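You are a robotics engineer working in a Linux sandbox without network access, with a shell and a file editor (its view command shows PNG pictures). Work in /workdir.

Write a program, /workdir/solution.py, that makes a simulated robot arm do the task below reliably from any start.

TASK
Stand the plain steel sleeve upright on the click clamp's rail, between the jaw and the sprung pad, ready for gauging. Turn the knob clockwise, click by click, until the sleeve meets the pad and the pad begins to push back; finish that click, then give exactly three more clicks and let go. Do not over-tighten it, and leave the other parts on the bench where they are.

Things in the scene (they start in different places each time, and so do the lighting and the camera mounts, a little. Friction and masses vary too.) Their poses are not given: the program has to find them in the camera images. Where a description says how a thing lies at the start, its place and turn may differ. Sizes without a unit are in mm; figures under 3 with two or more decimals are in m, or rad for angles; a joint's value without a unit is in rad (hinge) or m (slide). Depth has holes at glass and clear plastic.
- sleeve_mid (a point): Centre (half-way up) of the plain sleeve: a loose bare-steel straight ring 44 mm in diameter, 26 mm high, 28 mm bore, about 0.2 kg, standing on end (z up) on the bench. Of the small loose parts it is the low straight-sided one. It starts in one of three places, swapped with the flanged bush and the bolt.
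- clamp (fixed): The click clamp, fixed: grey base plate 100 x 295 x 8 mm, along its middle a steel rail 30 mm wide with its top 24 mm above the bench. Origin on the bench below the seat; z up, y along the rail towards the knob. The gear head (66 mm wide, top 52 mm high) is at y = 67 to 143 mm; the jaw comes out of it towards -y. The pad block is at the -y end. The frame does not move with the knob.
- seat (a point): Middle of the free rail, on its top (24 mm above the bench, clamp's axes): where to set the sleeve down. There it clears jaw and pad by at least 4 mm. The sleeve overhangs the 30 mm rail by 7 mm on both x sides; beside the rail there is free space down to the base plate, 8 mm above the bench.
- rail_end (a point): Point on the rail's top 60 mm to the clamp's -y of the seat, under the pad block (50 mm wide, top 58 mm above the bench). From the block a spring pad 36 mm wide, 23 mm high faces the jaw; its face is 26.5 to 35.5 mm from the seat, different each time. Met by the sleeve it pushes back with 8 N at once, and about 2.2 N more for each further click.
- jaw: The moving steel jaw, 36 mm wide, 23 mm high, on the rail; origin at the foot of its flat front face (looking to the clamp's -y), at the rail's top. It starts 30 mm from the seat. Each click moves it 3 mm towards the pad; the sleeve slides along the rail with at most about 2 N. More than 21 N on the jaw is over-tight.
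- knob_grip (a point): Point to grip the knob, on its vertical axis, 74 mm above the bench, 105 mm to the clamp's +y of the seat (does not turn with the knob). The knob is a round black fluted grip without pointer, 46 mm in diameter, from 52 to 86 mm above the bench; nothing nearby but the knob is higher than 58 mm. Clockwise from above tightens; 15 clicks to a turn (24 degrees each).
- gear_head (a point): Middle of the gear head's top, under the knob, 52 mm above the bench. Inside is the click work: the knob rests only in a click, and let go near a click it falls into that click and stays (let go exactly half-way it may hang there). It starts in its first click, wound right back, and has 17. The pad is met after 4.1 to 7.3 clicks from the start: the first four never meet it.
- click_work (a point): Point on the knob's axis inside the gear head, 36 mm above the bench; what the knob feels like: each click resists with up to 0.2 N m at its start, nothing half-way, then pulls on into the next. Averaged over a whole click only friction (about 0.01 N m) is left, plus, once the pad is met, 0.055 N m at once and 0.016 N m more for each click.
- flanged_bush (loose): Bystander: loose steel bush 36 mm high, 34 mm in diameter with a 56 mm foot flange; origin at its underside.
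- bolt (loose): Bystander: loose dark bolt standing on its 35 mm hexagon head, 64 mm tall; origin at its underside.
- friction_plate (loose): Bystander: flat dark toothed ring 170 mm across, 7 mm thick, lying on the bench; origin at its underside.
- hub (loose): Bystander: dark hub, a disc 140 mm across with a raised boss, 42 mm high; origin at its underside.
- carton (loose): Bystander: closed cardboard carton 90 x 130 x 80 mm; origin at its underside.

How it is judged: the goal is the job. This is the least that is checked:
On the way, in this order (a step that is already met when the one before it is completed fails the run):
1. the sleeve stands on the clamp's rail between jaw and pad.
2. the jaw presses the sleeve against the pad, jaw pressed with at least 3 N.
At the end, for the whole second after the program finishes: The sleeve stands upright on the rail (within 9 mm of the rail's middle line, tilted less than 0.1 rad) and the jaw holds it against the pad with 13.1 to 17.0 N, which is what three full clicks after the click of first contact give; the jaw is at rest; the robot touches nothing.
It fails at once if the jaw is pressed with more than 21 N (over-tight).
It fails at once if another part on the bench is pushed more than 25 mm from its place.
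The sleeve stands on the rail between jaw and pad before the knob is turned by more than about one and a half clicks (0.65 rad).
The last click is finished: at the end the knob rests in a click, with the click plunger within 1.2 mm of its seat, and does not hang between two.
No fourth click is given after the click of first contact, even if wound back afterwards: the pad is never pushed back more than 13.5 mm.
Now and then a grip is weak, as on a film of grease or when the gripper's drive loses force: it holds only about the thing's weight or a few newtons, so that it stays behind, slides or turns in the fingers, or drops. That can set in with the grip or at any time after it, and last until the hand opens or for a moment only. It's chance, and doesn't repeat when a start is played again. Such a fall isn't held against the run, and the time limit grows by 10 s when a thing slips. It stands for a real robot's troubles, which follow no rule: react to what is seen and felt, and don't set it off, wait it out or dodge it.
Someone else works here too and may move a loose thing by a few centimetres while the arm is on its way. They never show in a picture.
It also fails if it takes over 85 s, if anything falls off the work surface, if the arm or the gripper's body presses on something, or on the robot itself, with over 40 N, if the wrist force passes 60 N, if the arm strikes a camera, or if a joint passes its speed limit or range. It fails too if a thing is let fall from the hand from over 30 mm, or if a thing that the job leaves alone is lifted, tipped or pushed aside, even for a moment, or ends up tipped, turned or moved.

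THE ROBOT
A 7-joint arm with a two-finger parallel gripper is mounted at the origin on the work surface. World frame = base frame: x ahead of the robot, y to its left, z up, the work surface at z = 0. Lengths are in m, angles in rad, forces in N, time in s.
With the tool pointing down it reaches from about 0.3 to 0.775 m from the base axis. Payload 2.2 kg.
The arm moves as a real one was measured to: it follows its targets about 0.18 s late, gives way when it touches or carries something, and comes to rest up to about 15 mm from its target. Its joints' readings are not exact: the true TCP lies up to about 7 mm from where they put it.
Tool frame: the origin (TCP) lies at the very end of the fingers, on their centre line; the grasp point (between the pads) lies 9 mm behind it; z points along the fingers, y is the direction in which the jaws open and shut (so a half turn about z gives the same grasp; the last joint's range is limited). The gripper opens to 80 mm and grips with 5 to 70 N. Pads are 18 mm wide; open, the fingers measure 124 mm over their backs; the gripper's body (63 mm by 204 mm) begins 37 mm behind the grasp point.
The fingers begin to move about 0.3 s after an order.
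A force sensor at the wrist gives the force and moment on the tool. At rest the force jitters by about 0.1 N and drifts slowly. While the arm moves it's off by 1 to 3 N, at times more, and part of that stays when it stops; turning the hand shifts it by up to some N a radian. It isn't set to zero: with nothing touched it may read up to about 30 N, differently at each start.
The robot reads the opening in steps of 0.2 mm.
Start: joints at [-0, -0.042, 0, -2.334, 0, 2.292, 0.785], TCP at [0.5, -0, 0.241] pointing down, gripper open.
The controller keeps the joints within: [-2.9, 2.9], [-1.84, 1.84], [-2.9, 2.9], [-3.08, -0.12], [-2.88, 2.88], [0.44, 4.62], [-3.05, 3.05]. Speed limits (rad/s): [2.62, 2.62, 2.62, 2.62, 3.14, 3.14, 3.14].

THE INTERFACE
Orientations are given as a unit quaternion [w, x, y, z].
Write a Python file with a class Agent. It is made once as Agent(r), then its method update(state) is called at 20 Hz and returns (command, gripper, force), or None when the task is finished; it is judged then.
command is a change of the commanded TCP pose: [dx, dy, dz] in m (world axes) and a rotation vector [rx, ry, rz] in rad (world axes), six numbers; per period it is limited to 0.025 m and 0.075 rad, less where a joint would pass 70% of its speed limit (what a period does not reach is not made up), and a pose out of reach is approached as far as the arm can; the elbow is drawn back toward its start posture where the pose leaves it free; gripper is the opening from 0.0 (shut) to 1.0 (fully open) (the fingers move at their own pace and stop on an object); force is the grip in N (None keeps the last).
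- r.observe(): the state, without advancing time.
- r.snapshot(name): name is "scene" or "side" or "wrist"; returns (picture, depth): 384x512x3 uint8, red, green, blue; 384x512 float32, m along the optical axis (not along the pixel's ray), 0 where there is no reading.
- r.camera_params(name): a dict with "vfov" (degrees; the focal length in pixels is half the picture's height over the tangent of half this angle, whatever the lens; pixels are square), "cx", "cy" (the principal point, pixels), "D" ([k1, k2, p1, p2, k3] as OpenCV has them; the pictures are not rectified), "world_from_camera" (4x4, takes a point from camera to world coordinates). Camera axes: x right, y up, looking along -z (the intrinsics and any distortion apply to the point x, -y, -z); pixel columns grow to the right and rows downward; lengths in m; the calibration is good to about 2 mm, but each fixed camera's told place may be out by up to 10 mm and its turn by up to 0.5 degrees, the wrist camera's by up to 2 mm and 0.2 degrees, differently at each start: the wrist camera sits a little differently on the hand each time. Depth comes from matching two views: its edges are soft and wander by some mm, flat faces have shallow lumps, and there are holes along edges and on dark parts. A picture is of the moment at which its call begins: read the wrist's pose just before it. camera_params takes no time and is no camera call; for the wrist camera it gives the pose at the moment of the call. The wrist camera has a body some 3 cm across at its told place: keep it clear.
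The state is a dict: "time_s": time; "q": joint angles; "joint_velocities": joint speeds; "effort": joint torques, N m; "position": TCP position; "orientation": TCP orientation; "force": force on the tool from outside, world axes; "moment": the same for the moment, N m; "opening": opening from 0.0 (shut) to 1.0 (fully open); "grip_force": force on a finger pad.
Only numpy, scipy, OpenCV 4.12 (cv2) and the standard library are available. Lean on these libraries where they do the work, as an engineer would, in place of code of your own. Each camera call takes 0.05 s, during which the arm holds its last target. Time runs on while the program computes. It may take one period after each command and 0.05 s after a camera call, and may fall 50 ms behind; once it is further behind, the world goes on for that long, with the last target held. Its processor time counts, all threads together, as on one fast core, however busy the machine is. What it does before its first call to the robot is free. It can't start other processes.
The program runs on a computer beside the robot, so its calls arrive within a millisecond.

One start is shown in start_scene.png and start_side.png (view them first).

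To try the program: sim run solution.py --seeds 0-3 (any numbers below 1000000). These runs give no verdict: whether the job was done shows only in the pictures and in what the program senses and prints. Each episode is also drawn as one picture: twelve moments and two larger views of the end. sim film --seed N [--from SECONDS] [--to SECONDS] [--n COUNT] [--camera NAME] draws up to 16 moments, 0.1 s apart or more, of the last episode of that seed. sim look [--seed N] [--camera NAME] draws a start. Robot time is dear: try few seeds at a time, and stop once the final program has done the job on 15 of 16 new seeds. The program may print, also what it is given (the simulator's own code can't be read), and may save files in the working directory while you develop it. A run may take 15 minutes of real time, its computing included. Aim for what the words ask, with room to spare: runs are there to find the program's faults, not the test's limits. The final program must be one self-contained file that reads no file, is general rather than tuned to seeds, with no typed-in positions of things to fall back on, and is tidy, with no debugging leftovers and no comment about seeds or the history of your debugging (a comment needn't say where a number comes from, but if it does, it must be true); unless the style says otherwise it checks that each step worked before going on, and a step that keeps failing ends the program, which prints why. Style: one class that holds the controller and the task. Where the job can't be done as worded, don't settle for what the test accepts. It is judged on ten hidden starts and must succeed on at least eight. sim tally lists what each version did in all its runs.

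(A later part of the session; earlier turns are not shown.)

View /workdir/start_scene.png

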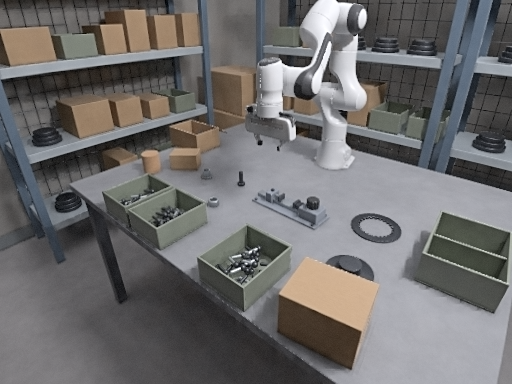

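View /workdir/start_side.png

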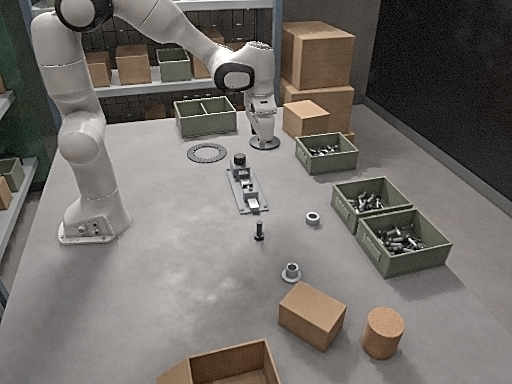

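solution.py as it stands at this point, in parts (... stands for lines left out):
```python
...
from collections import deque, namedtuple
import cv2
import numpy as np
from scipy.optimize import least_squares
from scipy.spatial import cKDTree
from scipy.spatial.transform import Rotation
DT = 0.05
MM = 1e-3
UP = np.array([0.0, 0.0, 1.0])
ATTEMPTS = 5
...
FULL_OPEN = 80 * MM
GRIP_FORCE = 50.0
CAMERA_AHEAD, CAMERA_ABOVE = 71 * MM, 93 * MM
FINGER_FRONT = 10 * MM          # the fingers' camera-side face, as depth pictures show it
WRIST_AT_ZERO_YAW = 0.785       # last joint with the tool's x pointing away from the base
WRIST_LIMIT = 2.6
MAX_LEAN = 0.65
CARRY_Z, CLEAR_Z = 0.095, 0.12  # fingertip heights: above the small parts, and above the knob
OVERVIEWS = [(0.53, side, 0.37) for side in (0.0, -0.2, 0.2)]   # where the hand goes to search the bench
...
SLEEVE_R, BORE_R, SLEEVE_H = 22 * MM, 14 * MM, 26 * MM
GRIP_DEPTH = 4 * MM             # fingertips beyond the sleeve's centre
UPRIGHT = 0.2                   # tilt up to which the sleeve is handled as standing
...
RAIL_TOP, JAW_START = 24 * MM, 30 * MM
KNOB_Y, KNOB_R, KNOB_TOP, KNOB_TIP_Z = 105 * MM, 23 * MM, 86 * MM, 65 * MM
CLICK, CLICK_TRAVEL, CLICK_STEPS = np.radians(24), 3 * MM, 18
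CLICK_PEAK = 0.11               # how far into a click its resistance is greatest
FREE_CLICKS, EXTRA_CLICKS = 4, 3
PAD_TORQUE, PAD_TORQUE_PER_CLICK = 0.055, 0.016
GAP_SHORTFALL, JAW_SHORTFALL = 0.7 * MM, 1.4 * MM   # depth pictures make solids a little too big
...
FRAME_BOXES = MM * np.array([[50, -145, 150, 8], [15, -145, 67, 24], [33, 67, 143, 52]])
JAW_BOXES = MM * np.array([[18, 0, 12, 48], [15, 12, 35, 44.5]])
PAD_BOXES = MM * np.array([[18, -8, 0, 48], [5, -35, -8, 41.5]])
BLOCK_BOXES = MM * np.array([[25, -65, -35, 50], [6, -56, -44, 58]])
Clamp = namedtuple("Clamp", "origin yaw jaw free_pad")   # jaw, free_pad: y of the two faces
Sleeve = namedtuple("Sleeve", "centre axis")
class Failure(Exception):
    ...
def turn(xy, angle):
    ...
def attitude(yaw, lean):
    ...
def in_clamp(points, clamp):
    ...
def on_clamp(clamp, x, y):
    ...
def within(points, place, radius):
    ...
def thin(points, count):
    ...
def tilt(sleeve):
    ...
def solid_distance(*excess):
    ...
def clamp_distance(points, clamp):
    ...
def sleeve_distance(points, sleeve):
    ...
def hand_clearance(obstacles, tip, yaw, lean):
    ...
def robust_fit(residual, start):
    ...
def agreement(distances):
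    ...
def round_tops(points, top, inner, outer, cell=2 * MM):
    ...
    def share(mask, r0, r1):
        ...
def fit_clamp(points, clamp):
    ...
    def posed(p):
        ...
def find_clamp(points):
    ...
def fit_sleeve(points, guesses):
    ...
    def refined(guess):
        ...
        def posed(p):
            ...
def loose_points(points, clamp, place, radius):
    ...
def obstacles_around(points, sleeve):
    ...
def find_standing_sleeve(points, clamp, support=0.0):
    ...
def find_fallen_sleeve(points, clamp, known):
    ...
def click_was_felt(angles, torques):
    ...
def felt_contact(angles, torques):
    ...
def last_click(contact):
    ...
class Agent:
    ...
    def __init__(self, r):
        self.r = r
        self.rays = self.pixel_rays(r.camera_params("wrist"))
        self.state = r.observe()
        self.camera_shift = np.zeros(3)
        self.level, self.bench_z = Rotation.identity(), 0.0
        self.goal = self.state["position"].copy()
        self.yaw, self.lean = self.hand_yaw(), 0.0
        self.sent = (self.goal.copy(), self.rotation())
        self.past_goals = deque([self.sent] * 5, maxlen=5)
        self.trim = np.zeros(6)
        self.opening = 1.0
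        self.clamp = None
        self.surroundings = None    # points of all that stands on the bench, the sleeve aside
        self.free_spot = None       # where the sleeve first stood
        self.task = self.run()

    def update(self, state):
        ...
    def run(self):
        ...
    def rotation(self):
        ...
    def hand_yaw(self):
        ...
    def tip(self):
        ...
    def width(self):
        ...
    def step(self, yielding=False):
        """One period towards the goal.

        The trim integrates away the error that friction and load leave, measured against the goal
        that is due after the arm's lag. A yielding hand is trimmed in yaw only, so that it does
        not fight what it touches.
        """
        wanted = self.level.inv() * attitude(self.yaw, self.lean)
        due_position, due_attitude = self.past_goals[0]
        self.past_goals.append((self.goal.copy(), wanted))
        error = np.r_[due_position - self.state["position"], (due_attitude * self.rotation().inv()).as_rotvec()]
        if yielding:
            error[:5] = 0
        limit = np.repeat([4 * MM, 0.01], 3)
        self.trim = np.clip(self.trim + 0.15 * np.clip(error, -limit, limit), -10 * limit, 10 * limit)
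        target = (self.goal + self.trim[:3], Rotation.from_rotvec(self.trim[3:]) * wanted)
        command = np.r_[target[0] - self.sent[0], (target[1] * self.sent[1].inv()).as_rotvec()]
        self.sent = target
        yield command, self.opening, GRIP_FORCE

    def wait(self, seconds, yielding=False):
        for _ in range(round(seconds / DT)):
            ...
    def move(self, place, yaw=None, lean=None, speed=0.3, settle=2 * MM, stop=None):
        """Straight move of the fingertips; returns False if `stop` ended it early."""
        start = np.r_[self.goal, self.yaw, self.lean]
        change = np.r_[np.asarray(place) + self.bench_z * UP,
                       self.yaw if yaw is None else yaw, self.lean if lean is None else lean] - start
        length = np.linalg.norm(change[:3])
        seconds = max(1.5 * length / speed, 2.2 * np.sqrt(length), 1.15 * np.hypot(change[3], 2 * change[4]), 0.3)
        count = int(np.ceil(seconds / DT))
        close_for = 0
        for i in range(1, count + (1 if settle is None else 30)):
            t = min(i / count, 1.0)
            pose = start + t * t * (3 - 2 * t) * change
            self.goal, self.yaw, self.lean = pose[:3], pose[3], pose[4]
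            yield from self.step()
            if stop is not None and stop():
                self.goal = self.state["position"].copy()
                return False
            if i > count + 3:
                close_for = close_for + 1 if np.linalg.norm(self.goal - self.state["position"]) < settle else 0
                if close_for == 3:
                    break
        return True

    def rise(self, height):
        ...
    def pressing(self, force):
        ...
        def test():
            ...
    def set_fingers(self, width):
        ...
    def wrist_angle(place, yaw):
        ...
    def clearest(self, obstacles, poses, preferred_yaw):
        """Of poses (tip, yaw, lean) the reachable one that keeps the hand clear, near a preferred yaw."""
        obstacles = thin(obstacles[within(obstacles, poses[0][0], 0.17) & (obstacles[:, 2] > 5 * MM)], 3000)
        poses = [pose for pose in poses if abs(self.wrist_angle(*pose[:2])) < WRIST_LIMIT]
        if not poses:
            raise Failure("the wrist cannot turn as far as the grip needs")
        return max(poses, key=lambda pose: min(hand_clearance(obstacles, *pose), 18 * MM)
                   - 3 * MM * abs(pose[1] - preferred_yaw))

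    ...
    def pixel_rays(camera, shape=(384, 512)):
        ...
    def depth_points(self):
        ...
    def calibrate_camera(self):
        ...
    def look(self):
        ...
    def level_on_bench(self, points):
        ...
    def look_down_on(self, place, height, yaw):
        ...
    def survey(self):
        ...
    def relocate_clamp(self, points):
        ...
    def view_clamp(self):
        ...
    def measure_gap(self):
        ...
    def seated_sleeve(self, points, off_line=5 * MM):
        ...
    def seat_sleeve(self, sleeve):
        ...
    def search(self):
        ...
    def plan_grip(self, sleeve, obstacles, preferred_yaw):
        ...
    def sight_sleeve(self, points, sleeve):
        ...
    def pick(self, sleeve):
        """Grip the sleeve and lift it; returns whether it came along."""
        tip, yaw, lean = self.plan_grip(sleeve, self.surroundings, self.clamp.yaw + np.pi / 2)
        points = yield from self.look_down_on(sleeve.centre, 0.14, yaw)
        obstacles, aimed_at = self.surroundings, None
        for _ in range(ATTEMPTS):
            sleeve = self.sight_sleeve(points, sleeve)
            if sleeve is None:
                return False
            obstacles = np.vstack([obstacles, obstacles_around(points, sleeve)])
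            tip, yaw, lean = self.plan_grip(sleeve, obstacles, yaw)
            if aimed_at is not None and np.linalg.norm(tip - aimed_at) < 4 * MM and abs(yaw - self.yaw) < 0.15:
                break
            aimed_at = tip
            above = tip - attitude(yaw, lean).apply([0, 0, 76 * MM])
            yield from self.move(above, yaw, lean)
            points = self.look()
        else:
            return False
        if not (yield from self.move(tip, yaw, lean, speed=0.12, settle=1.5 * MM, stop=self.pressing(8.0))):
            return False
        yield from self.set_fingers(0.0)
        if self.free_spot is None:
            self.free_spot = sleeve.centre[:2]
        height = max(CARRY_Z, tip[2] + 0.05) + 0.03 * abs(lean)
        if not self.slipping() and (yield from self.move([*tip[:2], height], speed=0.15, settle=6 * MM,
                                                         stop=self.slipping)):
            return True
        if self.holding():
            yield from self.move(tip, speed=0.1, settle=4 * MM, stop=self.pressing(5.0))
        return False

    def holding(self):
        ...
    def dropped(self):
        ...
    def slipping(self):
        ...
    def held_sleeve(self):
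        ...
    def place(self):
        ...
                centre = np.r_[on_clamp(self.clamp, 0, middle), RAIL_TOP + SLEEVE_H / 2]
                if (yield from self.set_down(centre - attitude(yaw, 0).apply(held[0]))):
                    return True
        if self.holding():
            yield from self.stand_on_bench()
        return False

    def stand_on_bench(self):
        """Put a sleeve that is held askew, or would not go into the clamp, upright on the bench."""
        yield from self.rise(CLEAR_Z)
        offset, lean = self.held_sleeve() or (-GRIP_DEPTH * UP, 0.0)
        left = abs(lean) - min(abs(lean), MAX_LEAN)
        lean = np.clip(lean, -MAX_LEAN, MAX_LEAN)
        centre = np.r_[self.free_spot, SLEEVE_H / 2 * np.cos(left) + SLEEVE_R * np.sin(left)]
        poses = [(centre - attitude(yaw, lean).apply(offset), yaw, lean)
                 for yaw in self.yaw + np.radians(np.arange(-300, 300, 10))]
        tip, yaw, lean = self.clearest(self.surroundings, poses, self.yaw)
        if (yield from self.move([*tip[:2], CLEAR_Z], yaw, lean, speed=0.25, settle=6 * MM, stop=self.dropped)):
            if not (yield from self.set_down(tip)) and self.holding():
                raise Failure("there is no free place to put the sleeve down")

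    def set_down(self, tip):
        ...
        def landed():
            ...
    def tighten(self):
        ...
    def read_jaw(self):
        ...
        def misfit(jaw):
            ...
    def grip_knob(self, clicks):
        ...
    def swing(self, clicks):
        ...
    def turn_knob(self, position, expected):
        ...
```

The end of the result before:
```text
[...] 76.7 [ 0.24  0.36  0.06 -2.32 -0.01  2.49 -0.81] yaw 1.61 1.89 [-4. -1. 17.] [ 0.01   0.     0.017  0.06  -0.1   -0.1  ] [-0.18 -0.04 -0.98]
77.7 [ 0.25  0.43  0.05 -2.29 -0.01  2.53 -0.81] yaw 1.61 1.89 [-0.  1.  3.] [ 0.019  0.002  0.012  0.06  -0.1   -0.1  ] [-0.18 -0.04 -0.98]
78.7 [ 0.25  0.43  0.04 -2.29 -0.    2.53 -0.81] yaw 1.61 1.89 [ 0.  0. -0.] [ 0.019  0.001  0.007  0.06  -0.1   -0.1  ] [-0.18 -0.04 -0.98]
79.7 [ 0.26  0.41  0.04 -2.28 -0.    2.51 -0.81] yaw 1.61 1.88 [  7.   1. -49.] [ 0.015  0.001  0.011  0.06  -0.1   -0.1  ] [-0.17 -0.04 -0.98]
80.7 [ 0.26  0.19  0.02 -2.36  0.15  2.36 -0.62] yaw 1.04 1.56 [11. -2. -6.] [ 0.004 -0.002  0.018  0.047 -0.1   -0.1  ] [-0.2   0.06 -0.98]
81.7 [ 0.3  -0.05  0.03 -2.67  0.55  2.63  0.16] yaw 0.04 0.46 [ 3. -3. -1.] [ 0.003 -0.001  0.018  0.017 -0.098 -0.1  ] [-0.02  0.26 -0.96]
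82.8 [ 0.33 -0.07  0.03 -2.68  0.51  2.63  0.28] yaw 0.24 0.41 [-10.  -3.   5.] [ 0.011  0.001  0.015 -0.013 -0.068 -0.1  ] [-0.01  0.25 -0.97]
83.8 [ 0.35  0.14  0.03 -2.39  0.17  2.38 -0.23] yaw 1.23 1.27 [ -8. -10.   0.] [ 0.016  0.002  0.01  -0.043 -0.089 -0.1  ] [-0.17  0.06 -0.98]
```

```bash
cd /workdir; python3 - <<'E'
s=open('solution.py').read()
def rep(a,b):
    global s
    assert s.count(a)==1,a
    s=s.replace(a,b)
rep('''        that is due after the arm's lag. A yielding hand is trimmed in yaw only, so that it does
        not fight what it touches.
''','''        that is due after the arm's lag. A yielding hand is trimmed in yaw only, so that it does
        not fight what it touches. An error at rest too large for friction is motion that the
        controller cut off at its speed limit, and is sent again.
''')
rep('''        command = np.r_[target[0] - self.sent[0], (target[1] * self.sent[1].inv()).as_rotvec()]
        self.sent = target
''','''        command = np.r_[target[0] - self.sent[0], (target[1] * self.sent[1].inv()).as_rotvec()]
        self.sent = target
        at_rest = np.array_equal(due_position, self.goal) and due_attitude.approx_equal(wanted)
        if at_rest and not yielding and np.any(np.abs(error) > 5 * limit):
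            command += np.clip(0.1 * error, -limit * 3, limit * 3)
''')
rep('''        seconds = max(1.5 * length / speed, 2.2 * np.sqrt(length), 1.15 * np.hypot(change[3], 2 * change[4]), 0.3)
''','''        angle = np.hypot(change[3] * (1 + abs(self.lean)), 2 * change[4])
        seconds = max(1.5 * length / speed, 2.2 * np.sqrt(length), 1.15 * angle, 0.3)
''')
rep('''                close_for = close_for + 1 if np.linalg.norm(self.goal - self.state["position"]) < settle else 0
''','''                close = (np.linalg.norm(self.goal - self.state["position"]) < settle
                         and self.rotation().approx_equal(self.past_goals[-1][1], 0.06))
                close_for = close_for + 1 if close else 0
''')
rep('''        return max(poses, key=lambda pose: min(hand_clearance(obstacles, *pose), 18 * MM)
                   - 3 * MM * abs(pose[1] - preferred_yaw))
''','''
        def merit(pose):
            tip, yaw, lean = pose
            # Fingers pointing away from the base would stretch the wrist towards its singularity.
            outward = attitude(yaw, lean).apply(UP)[:2] @ tip[:2] / np.linalg.norm(tip[:2])
            return (min(hand_clearance(obstacles, *pose), 18 * MM)
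                    - 5 * MM * abs(yaw - preferred_yaw) - 40 * MM * max(outward - 0.15, 0))

        return max(poses, key=merit)
''')
rep('''        self.free_spot = None       # where the sleeve first stood
''','')
rep('''        if self.free_spot is None:
            self.free_spot = sleeve.centre[:2]
''','')
rep("np.r_[self.free_spot, ","np.r_[self.free_spot(), ")
rep('''    def stand_on_bench(self):''','''    def free_spot(self):
        """A roomy place on the surveyed bench, in easy reach and near the hand."""
        spots = np.mgrid[0.42:0.61:0.02, -0.3:0.31:0.02].reshape(2, -1).T
        room = cKDTree(self.surroundings[self.surroundings[:, 2] > 5 * MM, :2]).query(spots, k=10)[0][:, -1]
        return spots[np.argmax(np.minimum(room, 0.09) - 0.05 * np.linalg.norm(spots - self.tip()[:2], axis=1))]

    def stand_on_bench(self):''')
open('solution.py','w').write(s)
E
cat solution.py dev/tail.py dev/h_drop.py > dev/t1.py; sim run dev/t1.py --seeds 20-23
```

```text
seed 20: stopped at 85.00 s: out of time (85.0 s, 0.47 s of it while the program computed)
  peaks (forces smoothed over 0.04 s; joint_speed as a share of its limit): {'wrist_N': 6.74, 'joint_speed': 0.44}; upsets: ['sleeve was moved 26 mm at 8.8 s']
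  printed:
    6.8 pick [ 0.582  -0.4089  0.0123] tilt 0.02 ag 0.96 | 10.5 sight t0.01 ag1.00 | 12.8 sight t0.00 ag0.98 | 17.4 True w43.0 | 17.4 held (array([ 0.4, -0. , -5.4]), -0.0) ag0.99 | 19.3 INJECT 0.24 | 21.6 pick [ 0.4838 -0.0995  0.0217] tilt 1.57 ag 0.94 | 21.6 CLEAR 13.5 dyaw 0.16 | 23.2 sight t1.56 ag0.94 | 23.2 CLEAR 9.6 dyaw 0.00 | 26.2 sight t1.56 ag0.93 | 26.2 CLEAR 8.8 dyaw 0.01 | 30.2 True w42.7 | 30.2 held (array([-1.6, -0.1, -3.2]), 0.92) ag1.00 | 30.5 held (array([-1.5, -0.1, -3.3]), 0.92) ag0.99 | 40.1 down True [ 1.6 -0.1 -3.1] | 42.9 pick [ 0.4205 -0.0962  0.0126] tilt 0.01 ag 0.99 | 44.5 sight t0.01 ag0.99 | 46.6 sight t0.00 ag0.99 | 50.4 True w42.9 | 50.4 held (array([ 1.2, -0.1, -4.1]), 0.0) ag0.98 | 53.4 held (array([ 1.1, -0. , -4.2]), 0.01) ag0.98 | 57.8 down True [ 1.6  1.3 -1.6] | 60.7 seated (array([ 0.7, -3.5, 36.6]), 0.002) ag0.99 | 82.5 contact seen 6.99 felt 7.00
    dev/log/1799215142032.pkl
seed 21: ran (81.83 s, 0.68 s of it while the program computed)
  peaks (forces smoothed over 0.04 s; joint_speed as a share of its limit): {'wrist_N': 5.48, 'joint_speed': 0.44}
  printed:
    Done: the pad was met at 4.32 clicks and the knob rests in click 8.
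    4.6 pick [ 0.5354 -0.3945  0.0123] tilt 0.02 ag 0.95 | 4.6 CLEAR 14.2 dyaw 0.10 | 8.4 sight t0.01 ag1.00 | 9.8 sight t0.01 ag0.98 | 14.4 True w43.0 | 14.4 held (array([ 0.2, -0.3, -5. ]), -0.0) ag0.97 | 17.0 INJECT 0.12 | 19.4 pick [0.6394 0.22   0.0215] tilt 1.55 ag 0.97 | 19.4 CLEAR 12.1 dyaw -1.71 | 21.9 sight t1.56 ag0.93 | 21.9 CLEAR 12.2 dyaw 0.00 | 24.4 sight t1.56 ag0.94 | 24.4 CLEAR 10.5 dyaw -0.01 | 29.1 True w42.9 | 29.1 held (array([-0.5, -0.1, -3.3]), 0.92) ag0.99 | 29.4 held (array([-0.6, -0.1, -3.4]), 0.92) ag0.99 | 37.1 down True [ 2.3 -0.6  0.4] | 40.2 pick [0.6026 0.0025 0.0127] tilt 0.01 ag 0.99 | 42.1 sight t0.01 ag0.99 | 44.3 sight t0.01 ag0.99 | 48.5 True w43.0 | 48.5 held (array([ 0.8, -0.2, -5. ]), 0.0) ag0.98 | 51.3 held (array([ 0.7, -0.2, -5. ]), 0.01) ag0.98 | 55.9 down True [ 0.5  0.4 -2.9] | 58.7 seated (array([ 0.5,  1. , 36.6]), 0.003) ag0.99 | 77.3 contact seen 4.29 felt 4.32 | 80.3 seated (array([  0.7, -16.4,  36.6]), 0.002) ag0.98 | 80.3 jaw 8.03
    dev/log/1799215139609.pkl
seed 22: ran (61.22 s, 0.42 s of it while the program computed)
  peaks (forces smoothed over 0.04 s; joint_speed as a share of its limit): {'wrist_N': 5.18, 'joint_speed': 0.44}
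  printed:
    Done: the pad was met at 4.30 clicks and the knob rests in click 8.
    6.4 pick [ 0.5465 -0.4579  0.0123] tilt 0.03 ag 0.94 | 6.4 CLEAR 10.7 dyaw -1.05 | 9.9 sight t0.01 ag0.99 | 12.1 sight t0.00 ag0.98 | 16.7 True w43.2 | 16.7 held (array([ 0.4, -0.1, -4.8]), -0.0) ag0.98 | 18.8 INJECT 0.2 | 21.1 pick [ 0.4975 -0.0164  0.0127] tilt 0.01 ag 0.97 | 22.9 sight t0.00 ag1.00 | 25.1 sight t0.00 ag0.98 | 28.9 True w42.9 | 28.9 held (array([ 0.1, -0.1, -3.2]), -0.0) ag0.97 | 31.8 held (array([ 0.2, -0.2, -3.2]), 0.0) ag0.98 | 36.5 down True [ 1.1  0.2 -2.7] | 39.3 seated (array([ 0.5,  0.6, 36.7]), 0.007) ag0.98 | 57.3 contact seen 4.25 felt 4.30 | 59.7 seated (array([  0.9, -16.4,  36.8]), 0.005) ag0.99 | 59.7 jaw 8.03
    dev/log/1799215124114.pkl
seed 23: ran (84.95 s, 0.65 s of it while the program computed)
  peaks (forces smoothed over 0.04 s; joint_speed as a share of its limit): {'wrist_N': 6.71, 'joint_speed': 0.54}; upsets: ['sleeve was moved 27 mm at 5.9 s']
  printed:
    Done: the pad was met at 4.68 clicks and the knob rests in click 8.
    4.5 pick [ 0.502  -0.2846  0.0122] tilt 0.01 ag 0.96 | 7.6 sight t0.01 ag1.00 | 10.7 sight t0.00 ag0.98 | 15.3 True w42.9 | 15.3 CLEAR 12.0 dyaw -0.49 | 15.3 held (array([ 0.4, -0.1, -5.5]), 0.0) ag0.98 | 17.0 INJECT 0.16 | 19.5 pick [ 0.5827 -0.0261  0.0217] tilt 1.56 ag 0.95 | 21.8 sight t1.56 ag0.93 | 24.6 sight t1.55 ag0.94 | 28.8 True w42.7 | 28.8 CLEAR 12.0 dyaw -0.49 | 28.8 held (array([-3. , -0.1, -4.5]), 0.87) ag0.99 | 29.2 held (array([-3.3, -0.1, -4.8]), 0.88) ag0.99 | 39.8 down True [ 3.2 -0.8 -2.6] | 42.6 pick [ 0.5819 -0.0799  0.0127] tilt 0.01 ag 0.99 | 45.3 sight t0.00 ag1.00 | 47.5 sight t0.01 ag0.98 | 51.8 True w42.9 | 51.8 CLEAR 12.0 dyaw -0.49 | 51.8 held (array([ 0.9, -0.1, -4.6]), 0.01) ag0.98 | 54.8 held (array([ 0.8, -0.1, -4.6]), 0.0) ag0.98 | 59.4 down True [ 2.5  0.6 -2.2] | 61.7 seated (array([ 0.5,  0.1, 36.7]), 0.007) ag0.99 | 80.6 contact seen 4.64 felt 4.68 | 83.4 seated (array([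  0.6, -16.4,  36.8]), 0.005) ag0.98 | 83.4 jaw 7.95
    dev/log/1799215142493.pkl
seed 20 drawn, picture: /workdir/pics/film_46_20.png
seed 21 drawn, picture: /workdir/pics/film_46_21.png
seed 22 drawn, picture: /workdir/pics/film_46_22.png
seed 23 drawn, picture: /workdir/pics/film_46_23.png
4 run
```

```bash
cd /workdir; python3 - <<'E'
import re
s=open('solution.py').read()
for n in set(re.findall(r'\b[A-Z_]{3,}\b',s))|set(re.findall(r'def (\w+)',s)):
    if len(re.findall(r'\b'+n+r'\b',s))<2: print('once:',n)
print(max(map(len,s.split('\n'))),s.count('\n'))
E
sim run solution.py --seeds 5000-5007 | grep -v drawn; sim run solution.py --seeds 5008-5015 | grep -v drawn
```

```text
once: ZYX
once: update
once: __init__
once: BORDER_CONSTANT
117 810
seed 5000: ran (51.36 s, 0.41 s of it while the program computed)
  peaks (forces smoothed over 0.04 s; joint_speed as a share of its limit): {'wrist_N': 6.99, 'joint_speed': 0.46}; upsets: ['sleeve was moved 32 mm at 5.6 s']
  printed:
    Done: the pad was met at 5.72 clicks and the knob rests in click 9.
seed 5001: ran (48.33 s, 0.43 s of it while the program computed)
  peaks (forces smoothed over 0.04 s; joint_speed as a share of its limit): {'wrist_N': 7.36, 'joint_speed': 0.48}
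  printed:
    Done: the pad was met at 5.48 clicks and the knob rests in click 9.
seed 5002: ran (49.81 s, 0.36 s of it while the program computed)
  peaks (forces smoothed over 0.04 s; joint_speed as a share of its limit): {'wrist_N': 6.06, 'joint_speed': 0.49}; upsets: ['sleeve was moved 31 mm at 5.3 s']
  printed:
    Done: the pad was met at 6.42 clicks and the knob rests in click 10.
seed 5003: ran (48.14 s, 0.39 s of it while the program computed)
  peaks (forces smoothed over 0.04 s; joint_speed as a share of its limit): {'wrist_N': 6.46, 'joint_speed': 0.58}; upsets: ['sleeve was moved 25 mm at 5.6 s']
  printed:
    Done: the pad was met at 5.32 clicks and the knob rests in click 9.
seed 5004: ran (61.54 s, 0.34 s of it while the program computed)
  peaks (forces smoothed over 0.04 s; joint_speed as a share of its limit): {'wrist_N': 7.64, 'joint_speed': 0.52}
  printed:
    Done: the pad was met at 6.04 clicks and the knob rests in click 10.
seed 5005: ran (52.81 s, 0.46 s of it while the program computed)
  peaks (forces smoothed over 0.04 s; joint_speed as a share of its limit): {'wrist_N': 7.71, 'joint_speed': 0.43}
  printed:
    Done: the pad was met at 5.67 clicks and the knob rests in click 9.
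seed 5006: ran (46.86 s, 0.41 s of it while the program computed)
  peaks (forces smoothed over 0.04 s; joint_speed as a share of its limit): {'wrist_N': 7.82, 'joint_speed': 0.58}
  printed:
    Done: the pad was met at 5.20 clicks and the knob rests in click 9.
seed 5007: ran (50.88 s, 0.43 s of it while the program computed)
  peaks (forces smoothed over 0.04 s; joint_speed as a share of its limit): {'wrist_N': 4.72, 'joint_speed': 0.42}
  printed:
    Done: the pad was met at 7.16 clicks and the knob rests in click 11.
8 run
seed 5008: ran (50.02 s, 0.37 s of it while the program computed)
  peaks (forces smoothed over 0.04 s; joint_speed as a share of its limit): {'wrist_N': 6.29, 'joint_speed': 0.53}
  printed:
    Done: the pad was met at 6.22 clicks and the knob rests in click 10.
seed 5009: ran (50.59 s, 0.44 s of it while the program computed)
  peaks (forces smoothed over 0.04 s; joint_speed as a share of its limit): {'wrist_N': 4.76, 'joint_speed': 0.6}; upsets: ['sleeve was moved 29 mm at 5.2 s']
  printed:
    Done: the pad was met at 6.88 clicks and the knob rests in click 10.
seed 5010: ran (50.79 s, 0.34 s of it while the program computed)
  peaks (forces smoothed over 0.04 s; joint_speed as a share of its limit): {'wrist_N': 6.09, 'joint_speed': 0.56}; upsets: ['sleeve was moved 34 mm at 5.6 s']
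  printed:
    Done: the pad was met at 5.62 clicks and the knob rests in click 9.
seed 5011: ran (49.25 s, 0.35 s of it while the program computed)
  peaks (forces smoothed over 0.04 s; joint_speed as a share of its limit): {'wrist_N': 4.9, 'joint_speed': 0.55}
  printed:
    Done: the pad was met at 6.56 clicks and the knob rests in click 10.
seed 5012: ran (50.51 s, 0.41 s of it while the program computed)
  peaks (forces smoothed over 0.04 s; joint_speed as a share of its limit): {'wrist_N': 6.71, 'joint_speed': 0.45}
  printed:
    Done: the pad was met at 5.88 clicks and the knob rests in click 9.
seed 5013: ran (49.39 s, 0.39 s of it while the program computed)
  peaks (forces smoothed over 0.04 s; joint_speed as a share of its limit): {'wrist_N': 5.03, 'joint_speed': 0.55}; upsets: ['sleeve was moved 25 mm at 5.0 s']
  printed:
    Done: the pad was met at 6.80 clicks and the knob rests in click 10.
seed 5014: ran (55.57 s, 0.37 s of it while the program computed)
  peaks (forces smoothed over 0.04 s; joint_speed as a share of its limit): {'wrist_N': 6.6, 'joint_speed': 0.54}
  printed:
    Done: the pad was met at 4.60 clicks and the knob rests in click 8.
seed 5015: ran (46.0 s, 0.4 s of it while the program computed)
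  peaks (forces smoothed over 0.04 s; joint_speed as a share of its limit): {'wrist_N': 10.5, 'joint_speed': 0.57}; upsets: ['sleeve was moved 31 mm at 5.7 s']
  printed:
    Done: the pad was met at 4.86 clicks and the knob rests in click 8.
8 run
```

```bash
cd /workdir; python3 - <<'E'
import cv2,glob,numpy as np
a=[];b=[]
for s in range(5000,5016):
    im=cv2.imread(sorted(glob.glob(f'pics/film_*_{s}.png'))[-1]); w=im[680:900,30:590].copy(); cv2.putText(w,str(s),(5,210),0,.7,(0,0,255),2); a.append(cv2.resize(w,(448,176)))
    b.append(cv2.resize(np.hstack([im[70:170,50:260],im[520:620,950:1160]]),None,fx=2,fy=2,interpolation=cv2.INTER_CUBIC))
cv2.imwrite('dev/a.png',np.vstack([np.hstack(a[i:i+4]) for i in range(0,16,4)]))
cv2.imwrite('dev/b.png',np.vstack([np.hstack(b[i:i+2]) for i in range(0,16,2)]))
E
sim film --seed 5004 --from 10 --to 28 --n 12 --camera wrist; sim tally | tail -20
```

View /workdir/dev/a.png

View /workdir/dev/b.png

```text
picture: /workdir/pics/part_1_5004.png
version 1, dev/grab.py: 6 runs, on seeds 0-5; peak wrist force 0 N, highest fall 0 mm, largest shift of a thing to be left alone 0 mm
version 2, dev/probe.py: 2 runs, on seeds 0-1; peak wrist force 1 N, highest fall 0 mm, largest shift of a thing to be left alone 0 mm
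version 3, dev/t.py: 3 runs, on seeds 0-2; peak wrist force 15 N, highest fall 0 mm, largest shift of a thing to be left alone 0 mm
version 4, dev/t.py: 8 runs, on seeds 2-9; peak wrist force 8 N, highest fall 0 mm, largest shift of a thing to be left alone 0 mm
version 5, dev/t1.py: 5 runs, on seeds 10-14; peak wrist force 7 N, highest fall 45 mm, largest shift of a thing to be left alone 0 mm
version 6, dev/t2.py: 4 runs, on seeds 15-18; peak wrist force 8 N, highest fall 0 mm, largest shift of a thing to be left alone 0 mm
version 7, dev/t.py: 8 runs, on seeds 1,100-106; peak wrist force 8 N, highest fall 0 mm, largest shift of a thing to be left alone 0 mm
version 8, dev/t1.py: 4 runs, on seeds 20-23; peak wrist force 12 N, highest fall 51 mm, largest shift of a thing to be left alone 0 mm
version 9, dev/t2.py: 2 runs, on seeds 24-25; peak wrist force 7 N, highest fall 0 mm, largest shift of a thing to be left alone 0 mm
version 10, dev/t1.py: 4 runs, on seeds 20-23; peak wrist force 7 N, highest fall 43 mm, largest shift of a thing to be left alone 0 mm
version 11, solution.py as it stands: 16 runs, on seeds 5000-5015; peak wrist force 10 N, highest fall 0 mm, largest shift of a thing to be left alone 0 mm
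```

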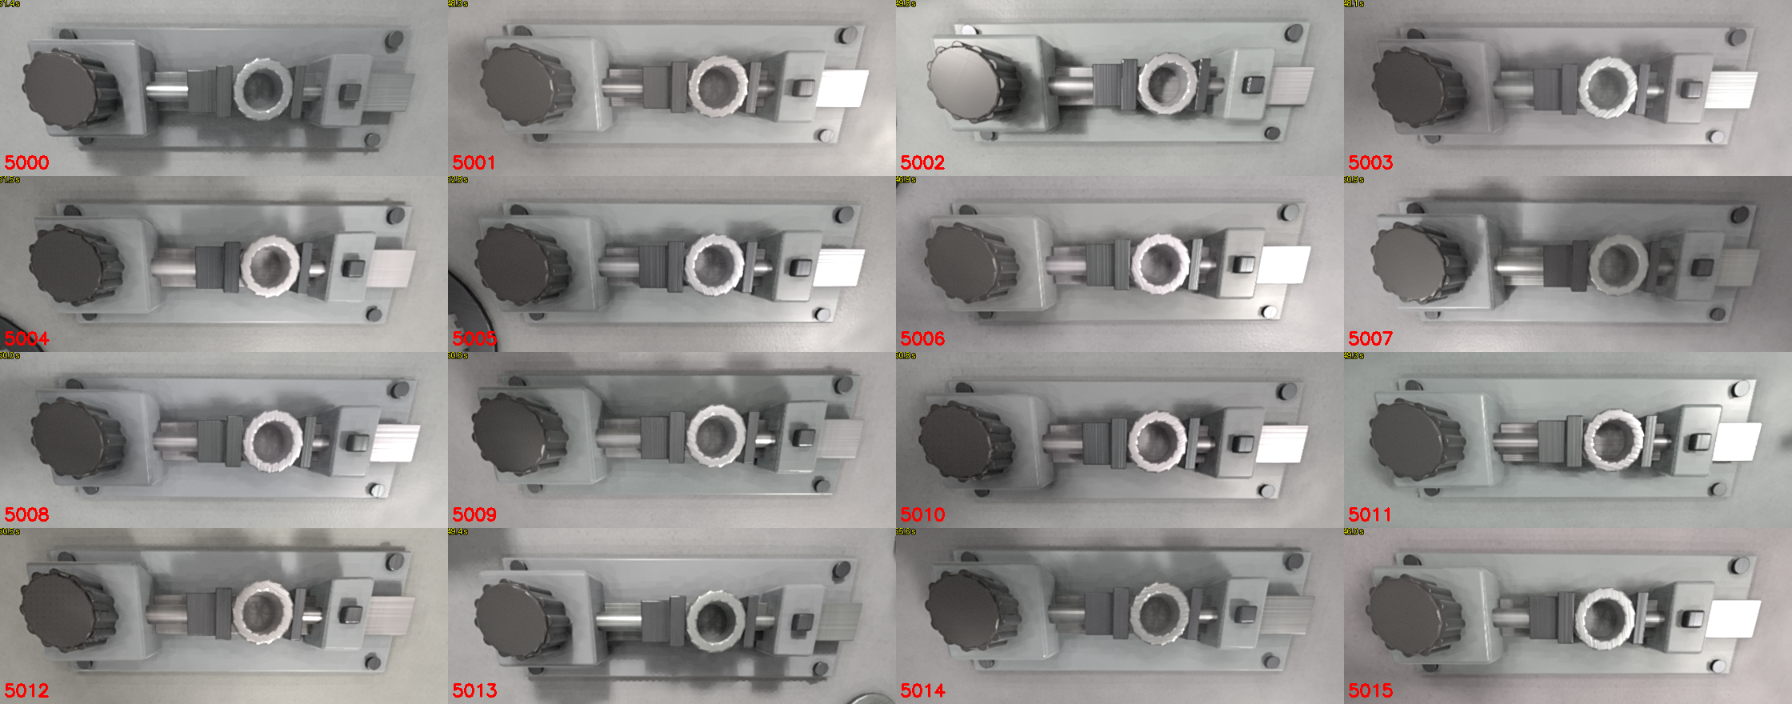

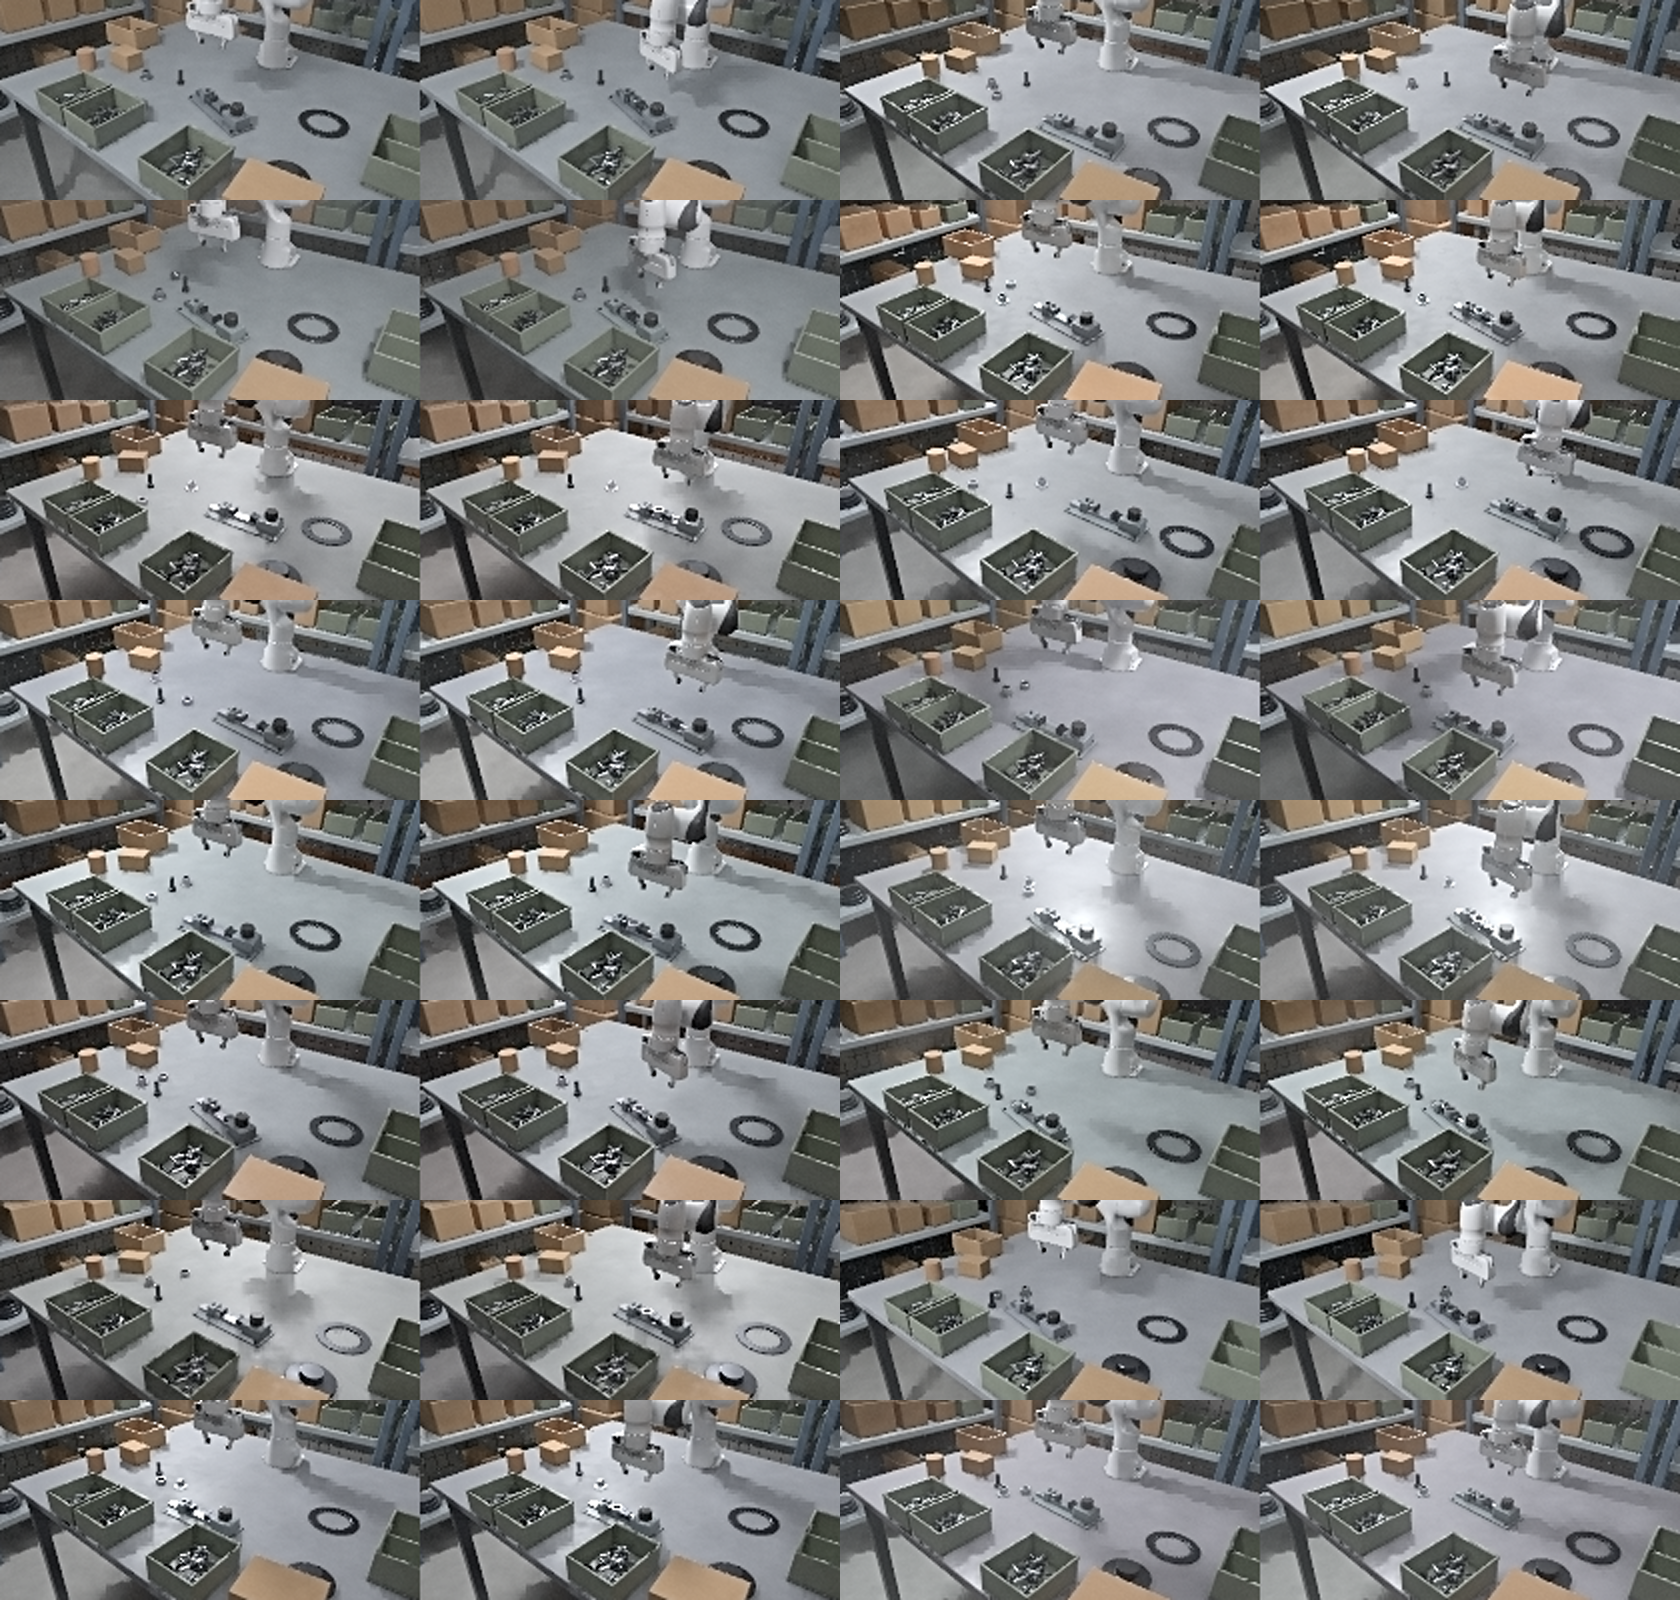

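View /workdir/pics/part_1_5004.png

```bash
cd /workdir; sim film --seed 5014 --from 9 --to 27 --n 12 --camera wrist; cp pics/part_*_5014.png dev/a.png
```

View /workdir/dev/a.png

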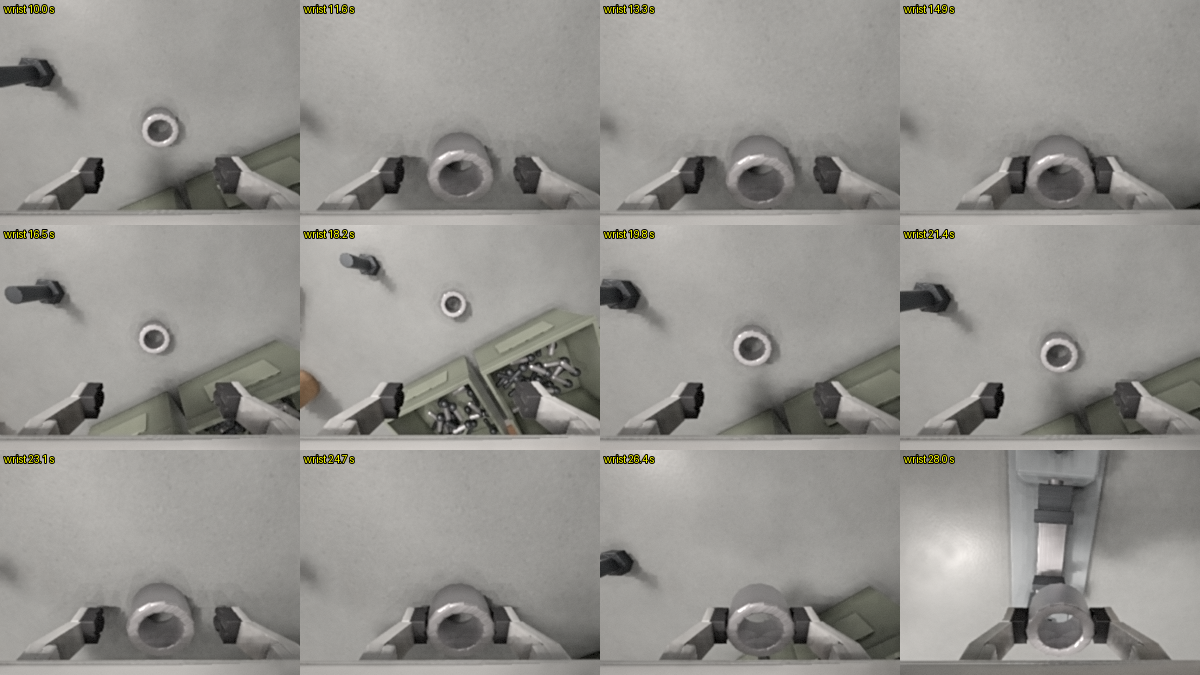

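```text
picture: /workdir/pics/part_2_5014.png
```

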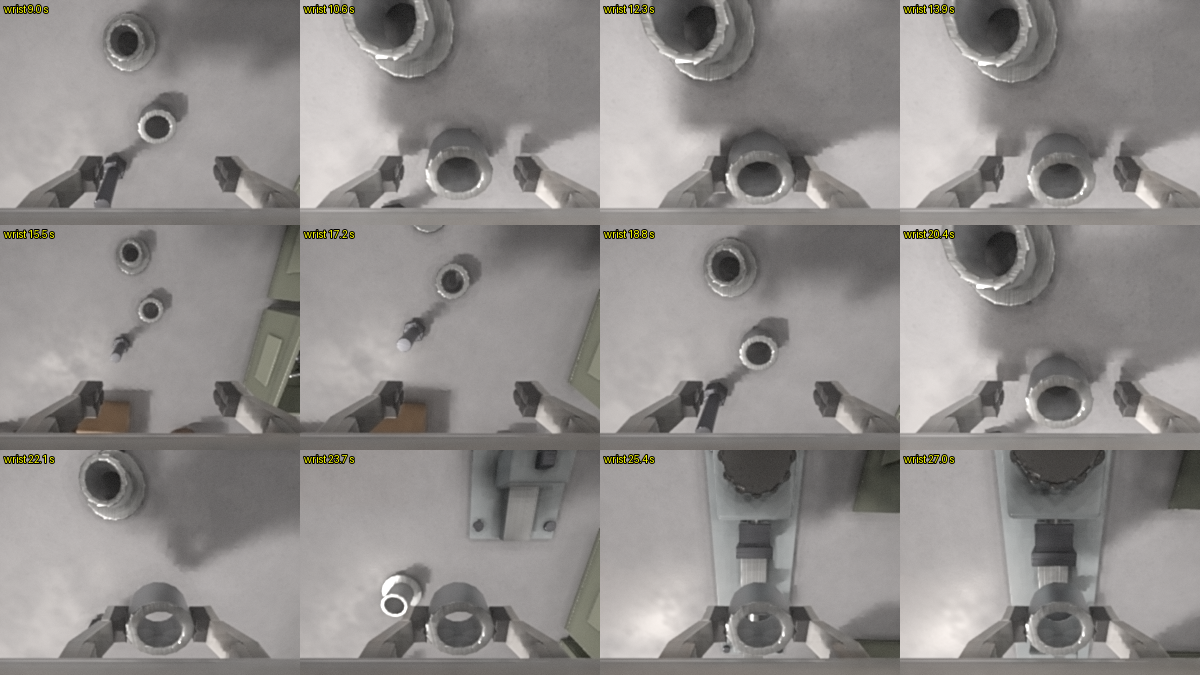

